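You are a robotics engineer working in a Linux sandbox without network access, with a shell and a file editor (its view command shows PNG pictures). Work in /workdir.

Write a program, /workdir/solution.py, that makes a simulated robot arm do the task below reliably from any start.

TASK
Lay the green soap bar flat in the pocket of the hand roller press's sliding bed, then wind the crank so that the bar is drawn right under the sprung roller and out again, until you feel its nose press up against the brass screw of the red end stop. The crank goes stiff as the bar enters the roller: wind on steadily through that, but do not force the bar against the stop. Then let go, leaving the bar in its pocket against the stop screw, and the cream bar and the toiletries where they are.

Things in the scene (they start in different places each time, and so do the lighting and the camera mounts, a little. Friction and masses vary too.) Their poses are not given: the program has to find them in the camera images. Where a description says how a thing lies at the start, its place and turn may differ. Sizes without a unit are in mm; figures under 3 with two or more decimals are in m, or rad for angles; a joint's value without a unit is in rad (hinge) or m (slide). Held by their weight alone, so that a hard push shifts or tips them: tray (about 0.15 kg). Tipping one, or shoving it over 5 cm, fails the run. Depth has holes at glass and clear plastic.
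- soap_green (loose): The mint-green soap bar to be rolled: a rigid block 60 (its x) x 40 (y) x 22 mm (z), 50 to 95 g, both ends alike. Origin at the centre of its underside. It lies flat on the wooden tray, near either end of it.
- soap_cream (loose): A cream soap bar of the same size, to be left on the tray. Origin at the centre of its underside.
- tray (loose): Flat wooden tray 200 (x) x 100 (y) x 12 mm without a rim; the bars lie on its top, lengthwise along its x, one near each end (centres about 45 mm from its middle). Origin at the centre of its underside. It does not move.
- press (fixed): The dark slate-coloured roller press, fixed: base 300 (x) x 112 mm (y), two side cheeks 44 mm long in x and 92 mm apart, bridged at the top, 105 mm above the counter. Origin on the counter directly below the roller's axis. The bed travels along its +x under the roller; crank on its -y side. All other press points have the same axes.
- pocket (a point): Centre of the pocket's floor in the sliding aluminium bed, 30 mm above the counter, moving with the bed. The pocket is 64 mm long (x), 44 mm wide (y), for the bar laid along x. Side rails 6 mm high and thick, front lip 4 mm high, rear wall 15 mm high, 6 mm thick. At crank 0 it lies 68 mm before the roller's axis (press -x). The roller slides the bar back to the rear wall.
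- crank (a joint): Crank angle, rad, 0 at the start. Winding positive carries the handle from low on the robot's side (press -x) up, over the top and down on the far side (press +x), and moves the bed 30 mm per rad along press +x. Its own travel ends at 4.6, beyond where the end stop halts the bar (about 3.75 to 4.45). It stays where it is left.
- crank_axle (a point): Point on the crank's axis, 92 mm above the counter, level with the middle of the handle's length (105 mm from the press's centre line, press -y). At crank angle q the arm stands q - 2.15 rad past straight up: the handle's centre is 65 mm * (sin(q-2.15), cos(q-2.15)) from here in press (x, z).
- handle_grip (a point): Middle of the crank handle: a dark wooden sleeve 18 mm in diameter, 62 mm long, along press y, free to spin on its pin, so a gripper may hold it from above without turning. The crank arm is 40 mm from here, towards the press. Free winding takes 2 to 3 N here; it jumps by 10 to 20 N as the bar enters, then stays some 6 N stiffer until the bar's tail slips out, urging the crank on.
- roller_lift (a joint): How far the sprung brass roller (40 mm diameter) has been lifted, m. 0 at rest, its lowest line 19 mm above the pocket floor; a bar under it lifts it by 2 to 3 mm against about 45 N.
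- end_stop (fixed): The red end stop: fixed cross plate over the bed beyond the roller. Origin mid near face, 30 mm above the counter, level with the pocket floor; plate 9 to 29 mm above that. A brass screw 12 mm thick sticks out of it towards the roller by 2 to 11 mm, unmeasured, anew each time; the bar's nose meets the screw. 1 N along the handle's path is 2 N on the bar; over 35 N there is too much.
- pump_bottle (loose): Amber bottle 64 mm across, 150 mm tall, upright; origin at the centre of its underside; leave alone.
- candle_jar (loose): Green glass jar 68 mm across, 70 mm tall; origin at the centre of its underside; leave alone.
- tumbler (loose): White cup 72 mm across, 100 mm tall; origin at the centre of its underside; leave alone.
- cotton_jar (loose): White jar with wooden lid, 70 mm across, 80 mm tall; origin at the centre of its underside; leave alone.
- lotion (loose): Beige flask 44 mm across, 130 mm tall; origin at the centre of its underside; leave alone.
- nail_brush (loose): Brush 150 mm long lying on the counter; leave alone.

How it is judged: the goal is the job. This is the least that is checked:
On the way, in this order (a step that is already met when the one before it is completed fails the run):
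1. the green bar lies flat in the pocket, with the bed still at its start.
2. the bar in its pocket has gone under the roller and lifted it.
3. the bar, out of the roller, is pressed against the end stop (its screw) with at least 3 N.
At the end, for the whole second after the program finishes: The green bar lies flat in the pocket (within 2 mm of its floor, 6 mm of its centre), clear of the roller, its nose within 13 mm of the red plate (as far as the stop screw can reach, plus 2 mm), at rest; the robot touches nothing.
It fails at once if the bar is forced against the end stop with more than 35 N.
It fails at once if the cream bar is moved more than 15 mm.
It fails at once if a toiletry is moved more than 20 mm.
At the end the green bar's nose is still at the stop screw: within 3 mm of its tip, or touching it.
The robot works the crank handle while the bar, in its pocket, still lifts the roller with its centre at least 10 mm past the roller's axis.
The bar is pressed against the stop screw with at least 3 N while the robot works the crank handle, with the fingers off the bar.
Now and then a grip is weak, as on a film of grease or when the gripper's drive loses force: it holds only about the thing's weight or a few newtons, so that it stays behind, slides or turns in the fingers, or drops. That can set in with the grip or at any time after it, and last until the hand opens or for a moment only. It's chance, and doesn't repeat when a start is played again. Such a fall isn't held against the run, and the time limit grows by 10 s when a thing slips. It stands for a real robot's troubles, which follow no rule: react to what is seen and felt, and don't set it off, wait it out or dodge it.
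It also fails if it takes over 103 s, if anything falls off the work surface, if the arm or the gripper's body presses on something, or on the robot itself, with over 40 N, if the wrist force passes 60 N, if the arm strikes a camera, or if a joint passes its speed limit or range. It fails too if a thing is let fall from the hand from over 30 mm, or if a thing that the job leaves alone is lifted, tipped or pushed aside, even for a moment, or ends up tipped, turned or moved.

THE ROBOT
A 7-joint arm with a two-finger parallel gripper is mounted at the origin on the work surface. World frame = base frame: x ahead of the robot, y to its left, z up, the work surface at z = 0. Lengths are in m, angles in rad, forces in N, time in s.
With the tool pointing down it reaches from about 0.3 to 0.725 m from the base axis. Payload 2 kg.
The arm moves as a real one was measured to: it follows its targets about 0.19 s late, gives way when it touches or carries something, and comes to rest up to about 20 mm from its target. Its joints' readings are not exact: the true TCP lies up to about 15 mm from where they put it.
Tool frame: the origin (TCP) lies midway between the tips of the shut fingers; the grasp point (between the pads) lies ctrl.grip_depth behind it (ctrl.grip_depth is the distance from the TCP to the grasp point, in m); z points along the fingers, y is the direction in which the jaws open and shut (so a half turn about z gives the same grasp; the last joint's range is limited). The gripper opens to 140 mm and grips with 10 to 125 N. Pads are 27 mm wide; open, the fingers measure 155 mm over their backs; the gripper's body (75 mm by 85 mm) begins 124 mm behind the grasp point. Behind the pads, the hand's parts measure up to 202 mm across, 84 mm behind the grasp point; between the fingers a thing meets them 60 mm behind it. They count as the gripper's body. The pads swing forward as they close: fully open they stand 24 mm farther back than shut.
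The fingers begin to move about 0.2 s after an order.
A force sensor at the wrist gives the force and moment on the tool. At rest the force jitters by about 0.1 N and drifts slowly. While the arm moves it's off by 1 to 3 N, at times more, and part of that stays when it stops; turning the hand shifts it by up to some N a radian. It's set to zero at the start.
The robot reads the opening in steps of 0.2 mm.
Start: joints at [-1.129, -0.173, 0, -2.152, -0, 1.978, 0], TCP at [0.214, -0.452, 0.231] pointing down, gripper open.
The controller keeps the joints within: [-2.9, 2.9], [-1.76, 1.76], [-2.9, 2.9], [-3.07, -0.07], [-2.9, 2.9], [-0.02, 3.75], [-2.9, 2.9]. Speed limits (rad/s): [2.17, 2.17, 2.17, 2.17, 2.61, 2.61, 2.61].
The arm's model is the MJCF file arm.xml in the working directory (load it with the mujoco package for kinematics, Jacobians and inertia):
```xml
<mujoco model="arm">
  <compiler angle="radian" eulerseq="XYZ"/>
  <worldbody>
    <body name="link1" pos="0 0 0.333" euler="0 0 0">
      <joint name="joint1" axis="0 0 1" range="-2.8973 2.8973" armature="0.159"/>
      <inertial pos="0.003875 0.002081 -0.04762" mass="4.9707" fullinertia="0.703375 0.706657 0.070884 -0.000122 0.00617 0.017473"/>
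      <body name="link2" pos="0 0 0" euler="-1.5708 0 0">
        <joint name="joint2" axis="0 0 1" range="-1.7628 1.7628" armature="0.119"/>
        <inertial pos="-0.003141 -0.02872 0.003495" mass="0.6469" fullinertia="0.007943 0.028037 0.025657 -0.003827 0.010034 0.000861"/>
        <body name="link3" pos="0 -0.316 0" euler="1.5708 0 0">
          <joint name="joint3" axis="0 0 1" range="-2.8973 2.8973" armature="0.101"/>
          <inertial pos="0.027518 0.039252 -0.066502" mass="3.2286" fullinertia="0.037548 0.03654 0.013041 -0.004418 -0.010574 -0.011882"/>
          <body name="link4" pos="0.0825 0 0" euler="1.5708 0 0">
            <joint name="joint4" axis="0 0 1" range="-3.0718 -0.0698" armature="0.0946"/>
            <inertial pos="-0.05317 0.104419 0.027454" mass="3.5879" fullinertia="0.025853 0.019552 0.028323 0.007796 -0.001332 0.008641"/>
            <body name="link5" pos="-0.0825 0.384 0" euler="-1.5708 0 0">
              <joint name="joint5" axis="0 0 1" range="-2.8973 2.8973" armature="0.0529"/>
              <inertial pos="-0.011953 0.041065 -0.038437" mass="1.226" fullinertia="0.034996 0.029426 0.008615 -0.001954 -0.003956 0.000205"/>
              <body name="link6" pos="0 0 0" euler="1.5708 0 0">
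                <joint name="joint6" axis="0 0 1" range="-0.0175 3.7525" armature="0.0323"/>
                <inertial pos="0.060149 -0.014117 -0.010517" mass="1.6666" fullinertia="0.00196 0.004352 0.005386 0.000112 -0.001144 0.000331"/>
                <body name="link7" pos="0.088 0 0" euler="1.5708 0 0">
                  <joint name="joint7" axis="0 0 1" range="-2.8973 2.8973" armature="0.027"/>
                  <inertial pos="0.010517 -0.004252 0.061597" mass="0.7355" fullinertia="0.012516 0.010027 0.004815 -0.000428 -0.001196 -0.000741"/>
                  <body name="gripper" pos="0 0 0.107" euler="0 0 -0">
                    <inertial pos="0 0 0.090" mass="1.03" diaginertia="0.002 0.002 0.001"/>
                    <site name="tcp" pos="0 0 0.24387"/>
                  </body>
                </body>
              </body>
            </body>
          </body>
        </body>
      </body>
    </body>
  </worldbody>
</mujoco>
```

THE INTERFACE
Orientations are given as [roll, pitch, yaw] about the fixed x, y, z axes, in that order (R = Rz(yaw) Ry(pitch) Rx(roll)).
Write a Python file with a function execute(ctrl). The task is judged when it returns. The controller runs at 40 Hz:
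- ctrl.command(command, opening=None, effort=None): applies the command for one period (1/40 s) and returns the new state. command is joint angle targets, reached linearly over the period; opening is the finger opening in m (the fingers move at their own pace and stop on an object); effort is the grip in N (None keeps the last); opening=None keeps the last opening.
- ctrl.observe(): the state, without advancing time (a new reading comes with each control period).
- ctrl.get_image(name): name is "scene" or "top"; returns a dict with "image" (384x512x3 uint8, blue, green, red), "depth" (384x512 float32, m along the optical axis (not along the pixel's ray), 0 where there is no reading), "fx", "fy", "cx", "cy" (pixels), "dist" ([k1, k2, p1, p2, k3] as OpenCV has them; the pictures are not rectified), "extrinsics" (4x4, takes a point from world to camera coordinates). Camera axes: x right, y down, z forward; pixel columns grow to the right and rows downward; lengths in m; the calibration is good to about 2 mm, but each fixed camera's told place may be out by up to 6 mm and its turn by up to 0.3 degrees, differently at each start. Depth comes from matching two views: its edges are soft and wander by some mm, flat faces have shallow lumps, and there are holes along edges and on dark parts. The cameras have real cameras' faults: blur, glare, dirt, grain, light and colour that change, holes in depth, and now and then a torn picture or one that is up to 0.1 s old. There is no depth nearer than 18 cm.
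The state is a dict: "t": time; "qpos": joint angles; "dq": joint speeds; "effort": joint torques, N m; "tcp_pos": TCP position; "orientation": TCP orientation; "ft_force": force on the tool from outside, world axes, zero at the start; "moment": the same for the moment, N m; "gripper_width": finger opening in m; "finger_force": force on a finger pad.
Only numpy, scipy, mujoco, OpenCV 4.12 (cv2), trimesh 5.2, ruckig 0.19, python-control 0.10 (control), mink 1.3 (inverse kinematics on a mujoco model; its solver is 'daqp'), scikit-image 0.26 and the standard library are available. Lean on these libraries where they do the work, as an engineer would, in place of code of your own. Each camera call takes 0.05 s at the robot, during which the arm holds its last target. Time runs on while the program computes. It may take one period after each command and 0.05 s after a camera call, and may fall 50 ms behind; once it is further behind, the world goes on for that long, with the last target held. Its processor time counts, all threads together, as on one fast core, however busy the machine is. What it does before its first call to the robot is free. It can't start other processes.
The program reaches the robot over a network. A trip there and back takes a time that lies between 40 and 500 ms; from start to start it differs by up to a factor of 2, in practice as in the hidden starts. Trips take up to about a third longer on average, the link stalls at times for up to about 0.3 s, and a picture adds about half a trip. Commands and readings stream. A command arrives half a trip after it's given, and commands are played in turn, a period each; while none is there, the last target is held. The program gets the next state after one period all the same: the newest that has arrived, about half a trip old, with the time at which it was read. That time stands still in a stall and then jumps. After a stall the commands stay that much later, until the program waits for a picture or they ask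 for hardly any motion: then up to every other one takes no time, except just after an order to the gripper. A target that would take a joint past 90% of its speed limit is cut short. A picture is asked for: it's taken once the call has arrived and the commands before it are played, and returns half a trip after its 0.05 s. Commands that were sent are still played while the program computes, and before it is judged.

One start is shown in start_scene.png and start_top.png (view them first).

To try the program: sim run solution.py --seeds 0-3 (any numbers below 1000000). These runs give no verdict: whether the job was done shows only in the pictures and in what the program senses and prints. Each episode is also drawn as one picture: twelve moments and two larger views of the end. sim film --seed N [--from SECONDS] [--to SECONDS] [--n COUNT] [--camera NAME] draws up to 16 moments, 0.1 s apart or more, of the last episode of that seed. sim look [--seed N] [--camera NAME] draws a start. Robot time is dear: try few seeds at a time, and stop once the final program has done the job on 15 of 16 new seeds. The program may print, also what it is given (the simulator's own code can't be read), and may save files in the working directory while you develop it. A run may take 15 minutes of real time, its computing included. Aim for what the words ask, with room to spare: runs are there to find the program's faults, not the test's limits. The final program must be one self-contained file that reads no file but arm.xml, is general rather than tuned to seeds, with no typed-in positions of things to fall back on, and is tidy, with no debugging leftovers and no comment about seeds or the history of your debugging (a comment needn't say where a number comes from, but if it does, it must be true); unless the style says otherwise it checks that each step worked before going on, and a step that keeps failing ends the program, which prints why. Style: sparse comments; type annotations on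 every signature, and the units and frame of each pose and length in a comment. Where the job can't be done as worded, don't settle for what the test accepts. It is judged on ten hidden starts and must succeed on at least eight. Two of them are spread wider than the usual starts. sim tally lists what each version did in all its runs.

View /workdir/start_scene.png

View /workdir/start_top.png

```bash
cd /workdir; ls -la; sim --help; sim run --help; sim film --help; sim look --help; nproc; python -V
```

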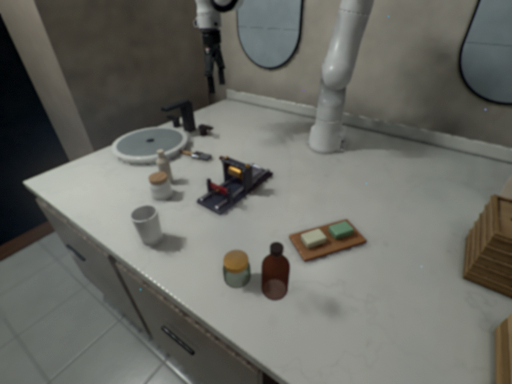

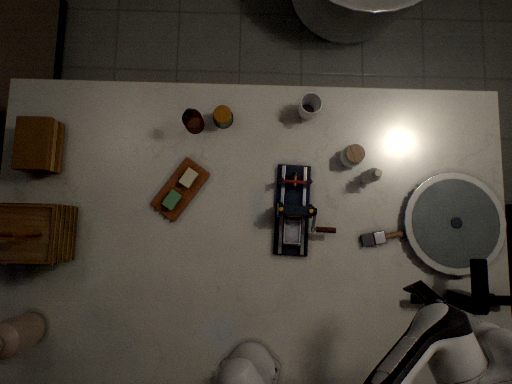

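```text
total 540
drwxr-xr-x  3 agent agent   4096 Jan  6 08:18 .
drwxr-xr-x 23 root  root    4096 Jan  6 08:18 ..
-rw-r--r--  1 agent agent   2535 Jan  1  1970 arm.xml
drwxr-xr-x  2 agent agent   4096 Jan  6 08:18 pics
-rw-r--r--  1 agent agent 219452 Jan  1  1970 start_scene.png
-rw-r--r--  1 agent agent 313533 Jan  1  1970 start_top.png
usage: sim [-h] {run,look,film,tally} ...

positional arguments:
  {run,look,film,tally}

options:
  -h, --help            show this help message and exit
usage: sim run [-h] [--seeds SEEDS] [--film] program

positional arguments:
  program

options:
  -h, --help     show this help message and exit
  --seeds SEEDS
  --film
usage: sim film [-h] [--seed SEED] [--from START] [--to STOP] [--n N]
                [--camera CAMERA]

options:
  -h, --help       show this help message and exit
  --seed SEED
  --from START
  --to STOP
  --n N
  --camera CAMERA
usage: sim look [-h] [--seed SEED] [--camera CAMERA]

options:
  -h, --help       show this help message and exit
  --seed SEED
  --camera CAMERA
4
Python 3.13.15
```

```bash
cd /workdir; mkdir -p data; cat > cap.py <<'E'
import pickle, time, os
import numpy as np
def execute(ctrl):
    s=ctrl.observe()
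    print(s, ctrl.grip_depth, [a for a in dir(ctrl) if not a.startswith('_')])
    out={'top':[],'scene':[]}
    for i in range(5):
        for n in out:
            out[n].append(ctrl.get_image(n))
            print(n, ctrl.observe()['t'])
    k=len(os.listdir('data'))
    pickle.dump(out,open(f'data/cap_{time.time():.3f}.pkl','wb'))
    for n in out:
        print({k:v for k,v in out[n][0].items() if k not in('image','depth')})
E
time sim run cap.py --seeds 0-1; ls data pics; sim tally
```

```bash
cd /workdir; sim look --seed 2; sim look --seed 3 --camera foo; ls pics
```

```text
seed 0: ran (3.21 s)
  peaks (forces smoothed over 0.04 s; joint_speed as a share of its limit): {'wrist_N': 0.04, 'joint_speed': 0.0}
  printed:
    {'t': 0.0, 'qpos': array([-1.12900440e+00, -1.71007050e-01,  8.37782670e-06, -2.15894232e+00,
           -5.30400983e-08,  1.97816885e+00,  8.17848712e-06]), 'dq': array([-1.45963540e-03, -2.37314905e-04, -1.22851960e-03,  4.86121558e-05,
            8.05064619e-04,  1.58282897e-03, -3.00373137e-05]), 'effort': array([-5.93093497e-03, -2.66589937e+01, -1.82347755e-01,  2.50525429e+01,
            6.53941636e-01,  2.86235393e+00,  5.15233510e-02]), 'tcp_pos': array([ 0.21232467, -0.44890725,  0.22657108]), 'orientation': array([ 3.1415911 ,  0.00976642, -1.12900431]), 'ft_force': array([0., 0., 0.]), 'moment': array([-0.00376118, -0.00243287, -0.00565742]), 'finger_force': 0.0, 'gripper_width': 0.139938} 0.0188 ['PlanningError', 'command', 'get_image', 'grip_depth', 'observe']
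    top 0.1417
    scene 0.3667
    top 0.5583
    scene 0.7167
    top 0.925
    scene 1.1333
    top 1.2917
    scene 1.4917
    top 1.675
    scene 1.8667
    {'fx': 391.672, 'fy': 391.672, 'cx': 253.02800000000002, 'cy': 173.652, 'dist': array([0., 0., 0., 0., 0.]), 'extrinsics': array([[-0.00731945, -0.99997192,  0.00160886,  0.0110087 ],
           [-0.98894338,  0.0070004 , -0.14812825,  0.60676604],
           [ 0.14811283, -0.00267529, -0.98896685,  1.20655826],
           [ 0.        ,  0.        ,  0.        ,  1.        ]])}
    {'fx': 267.2, 'fy': 267.2, 'cx': 259.84285714285716, 'cy': 192.64285714285714, 'dist': array([-0.0207,  0.    ,  0.    ,  0.    ,  0.    ]), 'extrinsics': array([[-0.59466442,  0.80393196,  0.00822344,  0.33161386],
           [ 0.49137511,  0.3715254 , -0.78773052, -0.23884685],
           [-0.63633696, -0.46439452, -0.61596509,  1.24258627],
           [ 0.        ,  0.        ,  0.        ,  1.        ]])}
seed 1: ran (3.29 s)
  peaks (forces smoothed over 0.04 s; joint_speed as a share of its limit): {'wrist_N': 0.04, 'joint_speed': 0.0}
  printed:
    {'t': 0.0, 'qpos': array([-1.12899917e+00, -1.71002263e-01,  1.09390766e-06, -2.15894752e+00,
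            1.42238946e-06,  1.97818266e+00, -2.14512753e-06]), 'dq': array([-0.00125825,  0.00027413,  0.00139892,  0.00123999,  0.00097793,
            0.00053749,  0.00036451]), 'effort': array([-5.08411435e-03, -2.66526925e+01, -1.79318563e-01,  2.50600437e+01,
            6.59554620e-01,  2.86477402e+00,  5.14246919e-02]), 'tcp_pos': array([ 0.21232519, -0.44890933,  0.22656743]), 'orientation': array([-3.14159152,  0.00976259, -1.12899652]), 'ft_force': array([0., 0., 0.]), 'moment': array([ 0.0055828 , -0.01277318,  0.00377908]), 'finger_force': 0.0, 'gripper_width': 0.139938} 0.0188 ['PlanningError', 'command', 'get_image', 'grip_depth', 'observe']
    top 0.15
    scene 0.3667
    top 0.575
    scene 0.7667
    top 0.9667
    scene 1.1917
    top 1.3833
    scene 1.575
    top 1.75
    scene 1.95
    {'fx': 391.672, 'fy': 391.672, 'cx': 253.02800000000002, 'cy': 173.652, 'dist': array([0., 0., 0., 0., 0.]), 'extrinsics': array([[-1.99507472e-02, -9.99792260e-01, -4.17178978e-03,
             3.40562678e-02],
           [-9.87512461e-01,  2.03575578e-02, -1.56220065e-01,
             6.02199498e-01],
           [ 1.56272539e-01,  1.00298737e-03, -9.87713464e-01,
             1.22500029e+00],
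           [ 0.00000000e+00,  0.00000000e+00,  0.00000000e+00,
             1.00000000e+00]])}
    {'fx': 267.2, 'fy': 267.2, 'cx': 259.84285714285716, 'cy': 192.64285714285714, 'dist': array([-0.0207,  0.    ,  0.    ,  0.    ,  0.    ]), 'extrinsics': array([[-0.55972481,  0.82864874,  0.00702832,  0.3033939 ],
           [ 0.49427225,  0.34064805, -0.79978363, -0.24757575],
           [-0.66513388, -0.44418484, -0.60024724,  1.2266289 ],
           [ 0.        ,  0.        ,  0.        ,  1.        ]])}
2 run
data:
cap_1799223592.753.pkl
cap_1799223592.980.pkl

pics:
version 1, cap.py: 2 runs, on seeds 0-1; peak wrist force 0 N, highest fall 0 mm, largest shift of a thing to be left alone 0 mm
The program as it stands hasn't run.

real	0m14.257s
user	0m0.054s
sys	0m0.009s
```

```text
picture: /workdir/pics/look_1.png
look_1.png
refused: cameras: scene, top
```

```bash
cd /workdir; cat > v.py <<'E'
import pickle,glob,cv2,numpy as np,sys
def pts(im,depth=None):
    d=im['depth'] if depth is None else depth
    v,u=np.mgrid[:384,:512]
    K=np.array([[im['fx'],0,im['cx']],[0,im['fy'],im['cy']],[0,0,1]])
    n=cv2.undistortPoints(np.stack([u,v],-1).reshape(-1,1,2).astype(np.float64),K,np.array(im['dist'],float)).reshape(384,512,2)
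    P=np.dstack([n*d[...,None],d]); T=np.linalg.inv(im['extrinsics'])
    return P@T[:3,:3].T+T[:3,3]
if __name__=='__main__':
  for i,f in enumerate(sorted(glob.glob('data/cap*'))):
    o=pickle.load(open(f,'rb'))
    rows=[]
    for n in o:
        img=np.mean([a['image'] for a in o[n]],0).astype(np.uint8)
        D=np.array([a['depth'] for a in o[n]]); c=(D>0).sum(0); d=D.sum(0)/np.maximum(c,1)
        P=pts(o[n][0],d)
        h=cv2.applyColorMap(np.clip((P[...,2]+.02)/.14*255,0,255).astype(np.uint8),cv2.COLORMAP_TURBO); h[c==0]=0
        print(n,np.linalg.inv(o[n][0]['extrinsics'])[:3,3])
        sl=np.s_[120:290,130:380] if n=='top' else np.s_[120:290,150:400]
        rows.append(np.hstack([cv2.resize(x[sl],None,fx=4,fy=4,interpolation=cv2.INTER_CUBIC) for x in (img,h)]))
    cv2.imwrite(f'pics/v{i}.png',np.vstack(rows))
E
python v.py
```

View /workdir/pics/v0.png

View /workdir/pics/v1.png

View /workdir/pics/look_1.png

```text
top [0.42143107 0.00998867 1.2831076 ]
scene [1.10526594 0.39919295 0.57451581]
top [0.40392505 0.02056122 1.304167  ]
scene [1.10805936 0.37777918 0.53614124]
```

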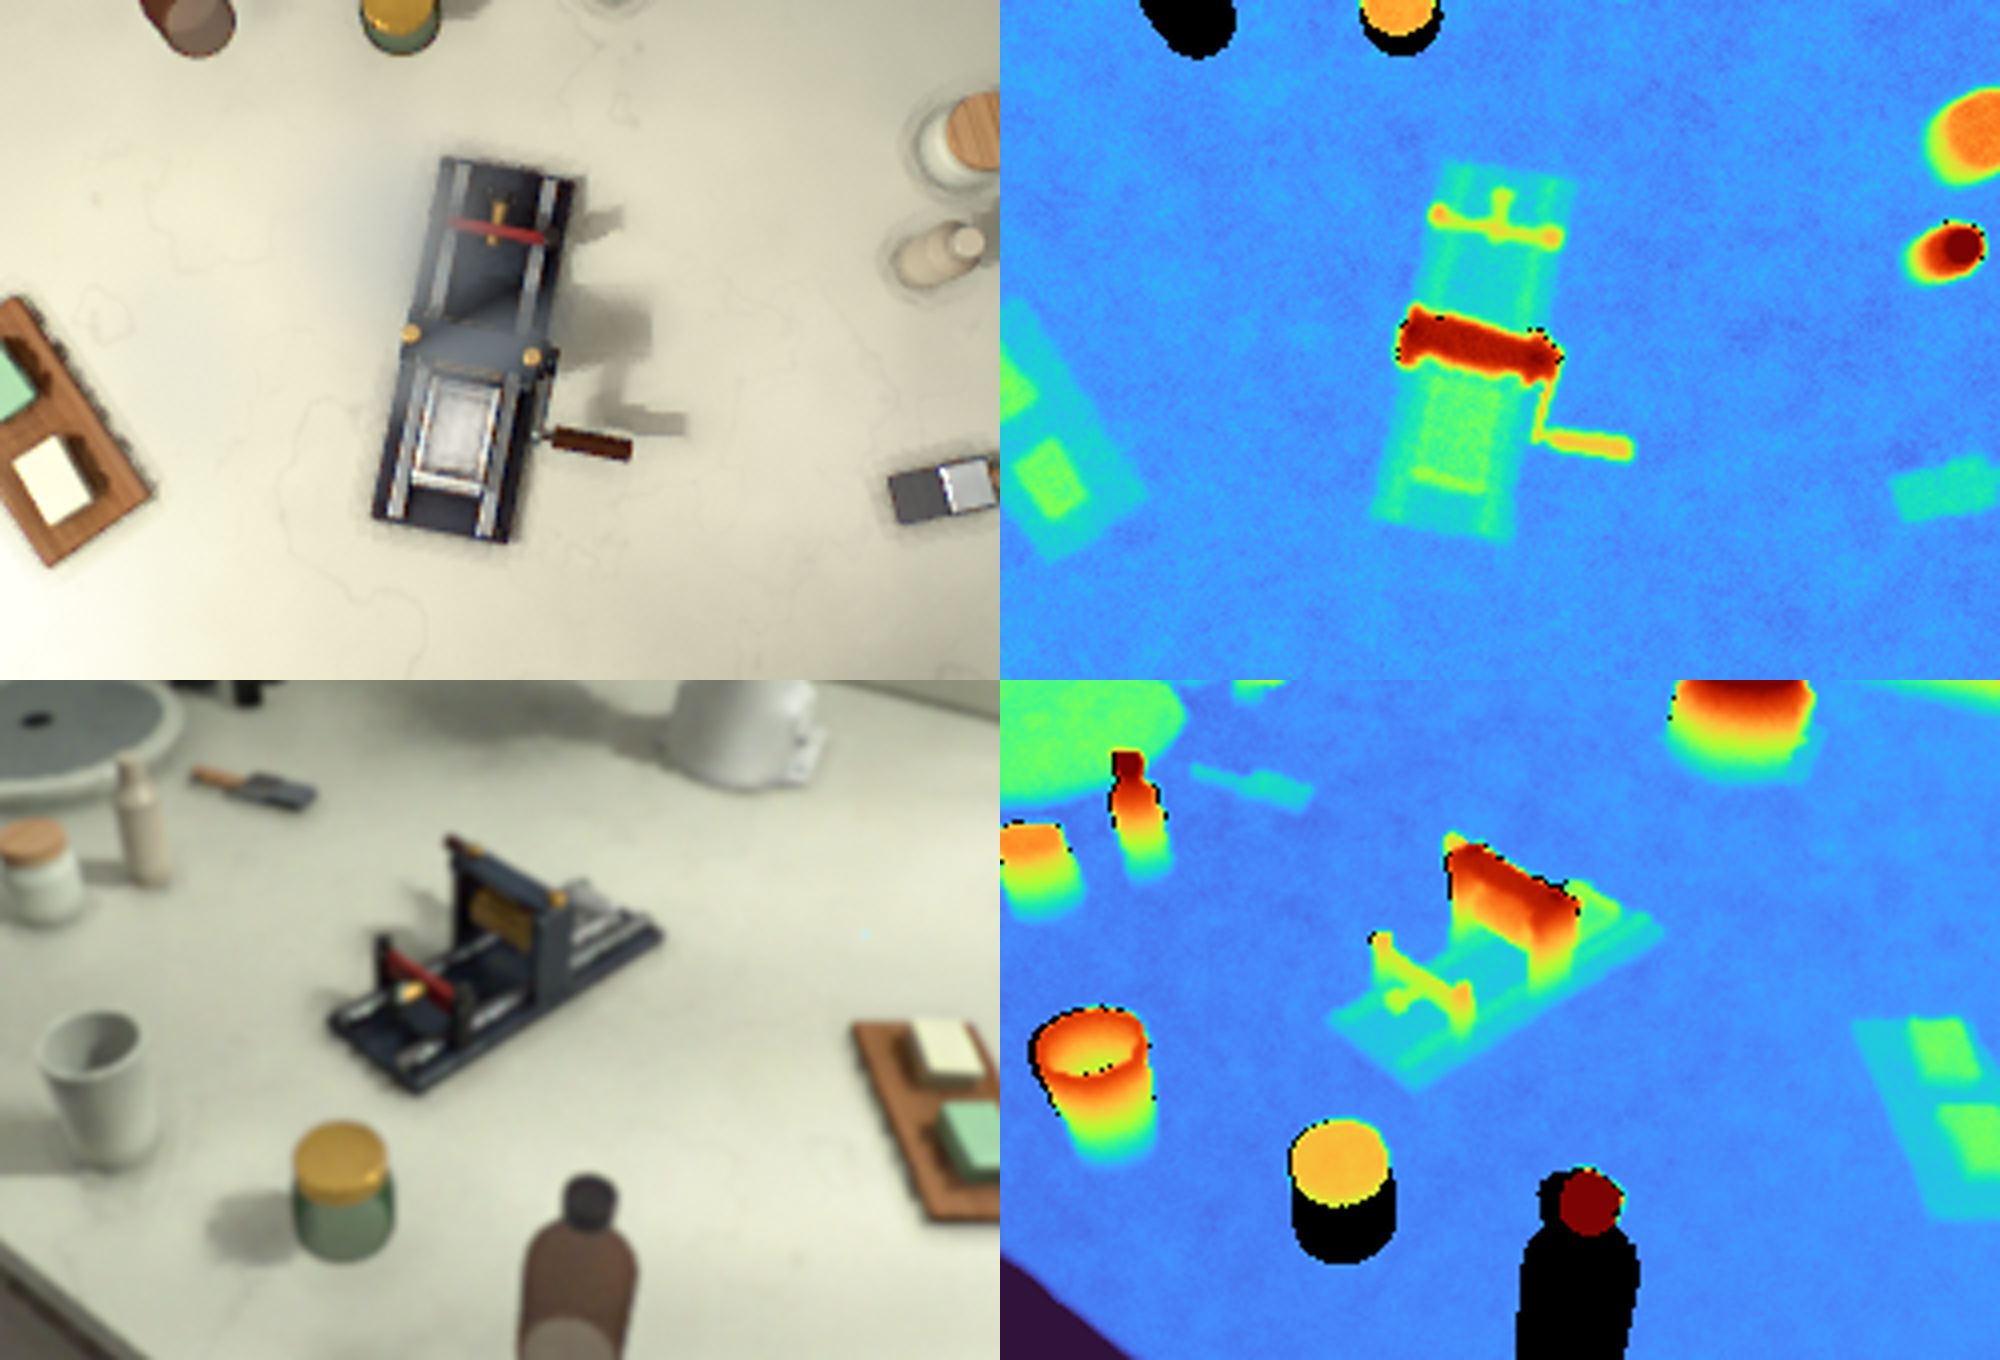

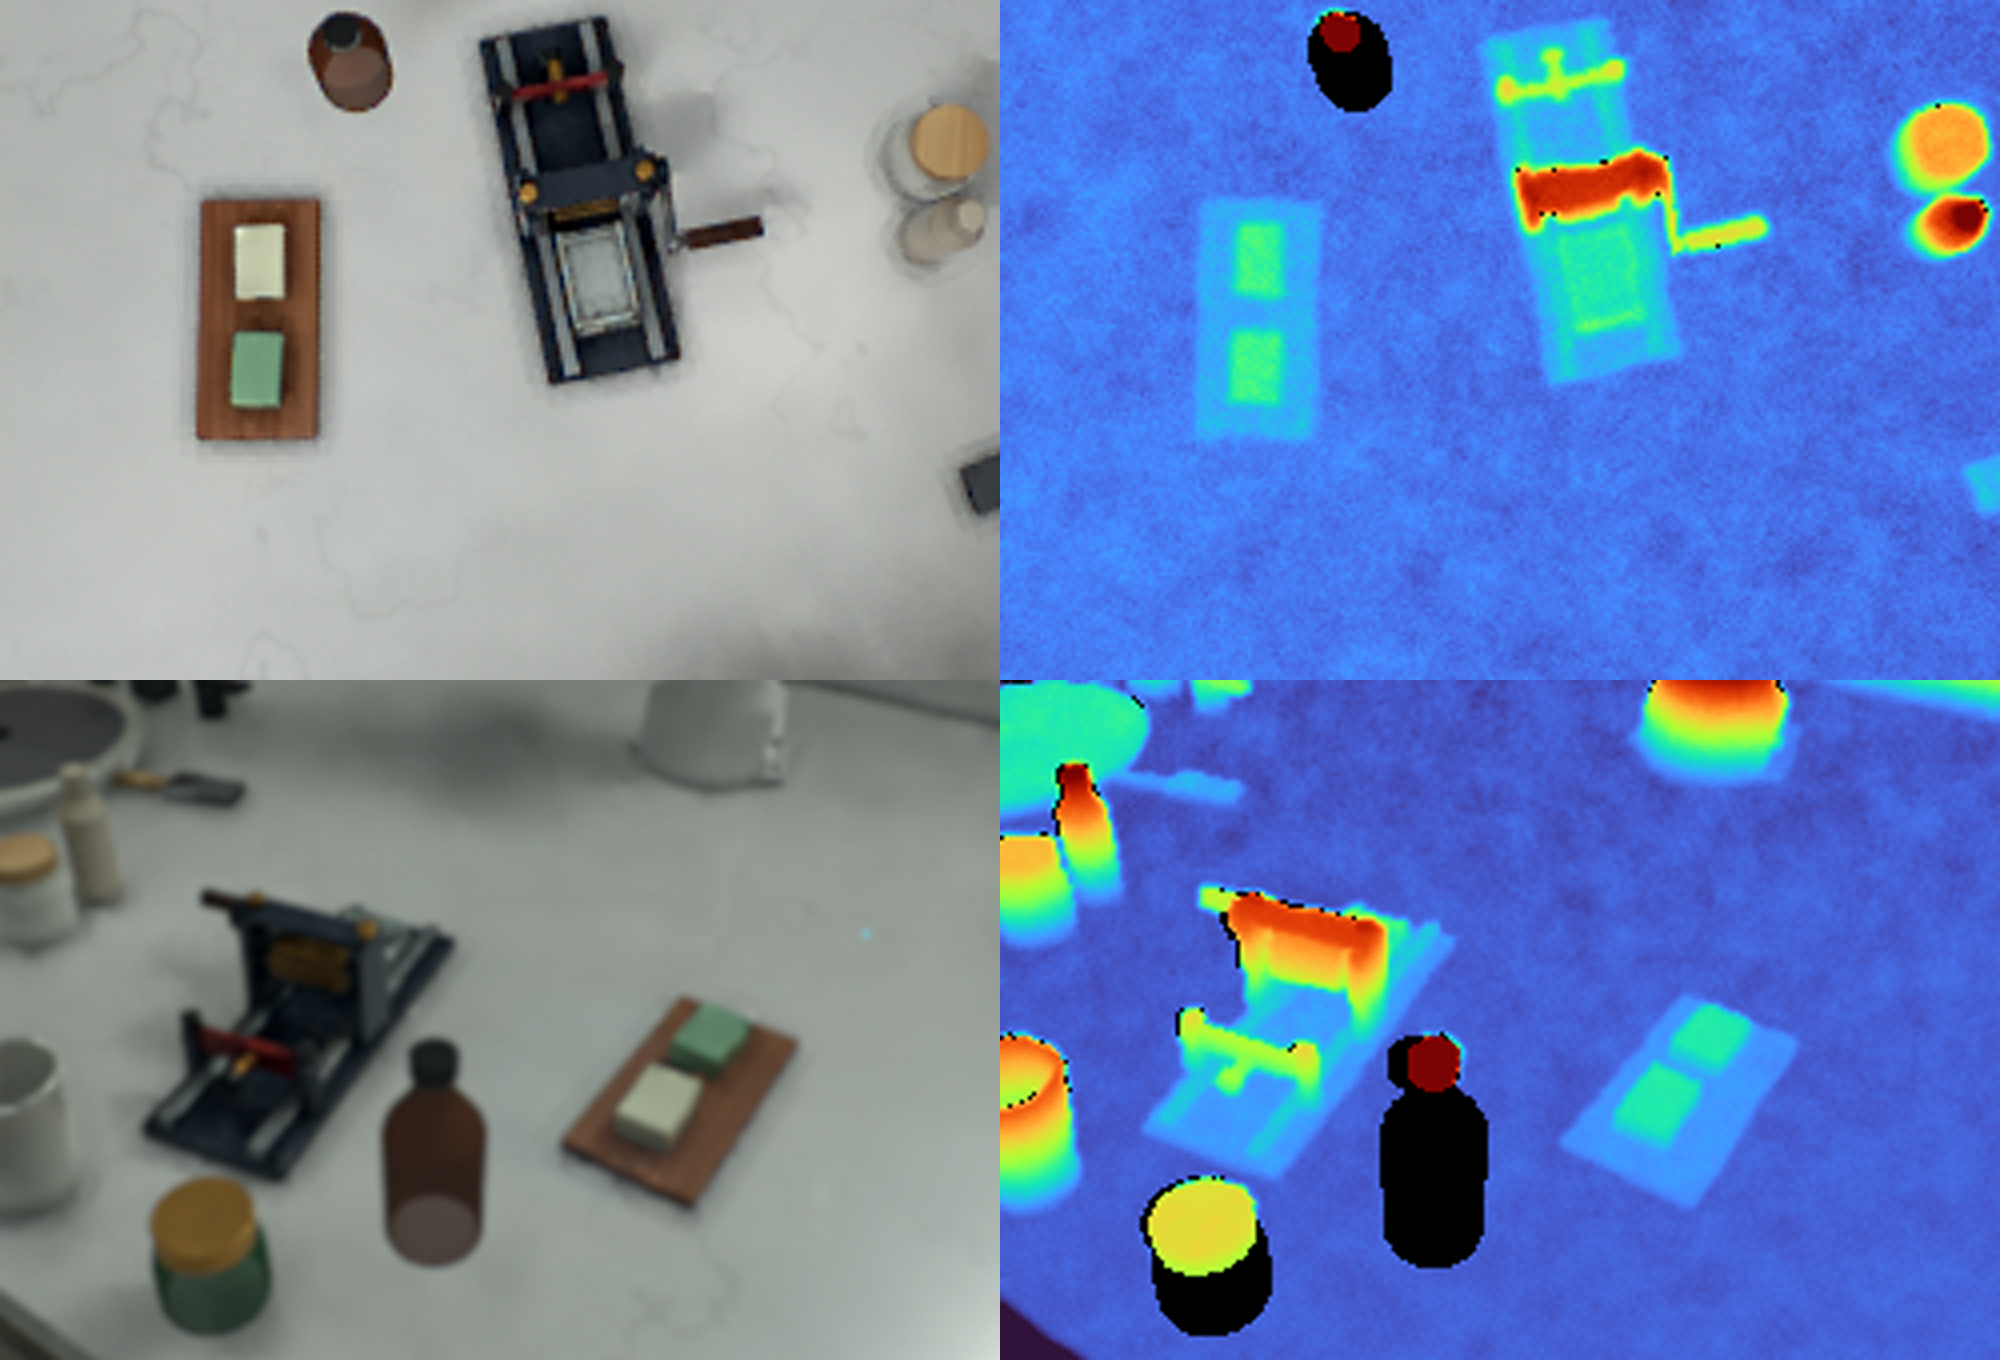

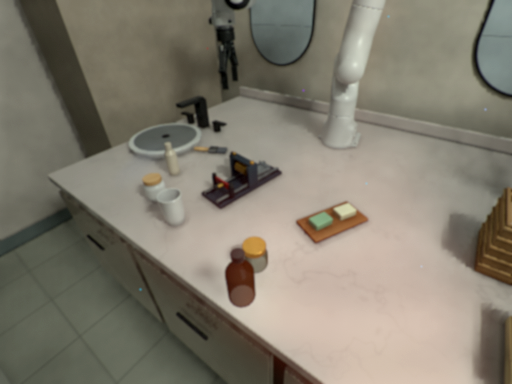

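```bash
cd /workdir; for s in 10 11 12 13 14 15 16 17 18 19 20 21; do p=$(sim look --seed $s --camera top | awk '{print $2}'); cp $p pics/L$s.png; done; python -c "
import cv2,numpy as np
I=[cv2.imread(f'pics/L{s}.png') for s in range(10,22)]
print(I[0].shape)
cv2.imwrite('pics/m.png',np.vstack([np.hstack(I[i:i+4]) for i in (0,4,8)]))"
```

View /workdir/pics/m.png

```text
(384, 512, 3)
```

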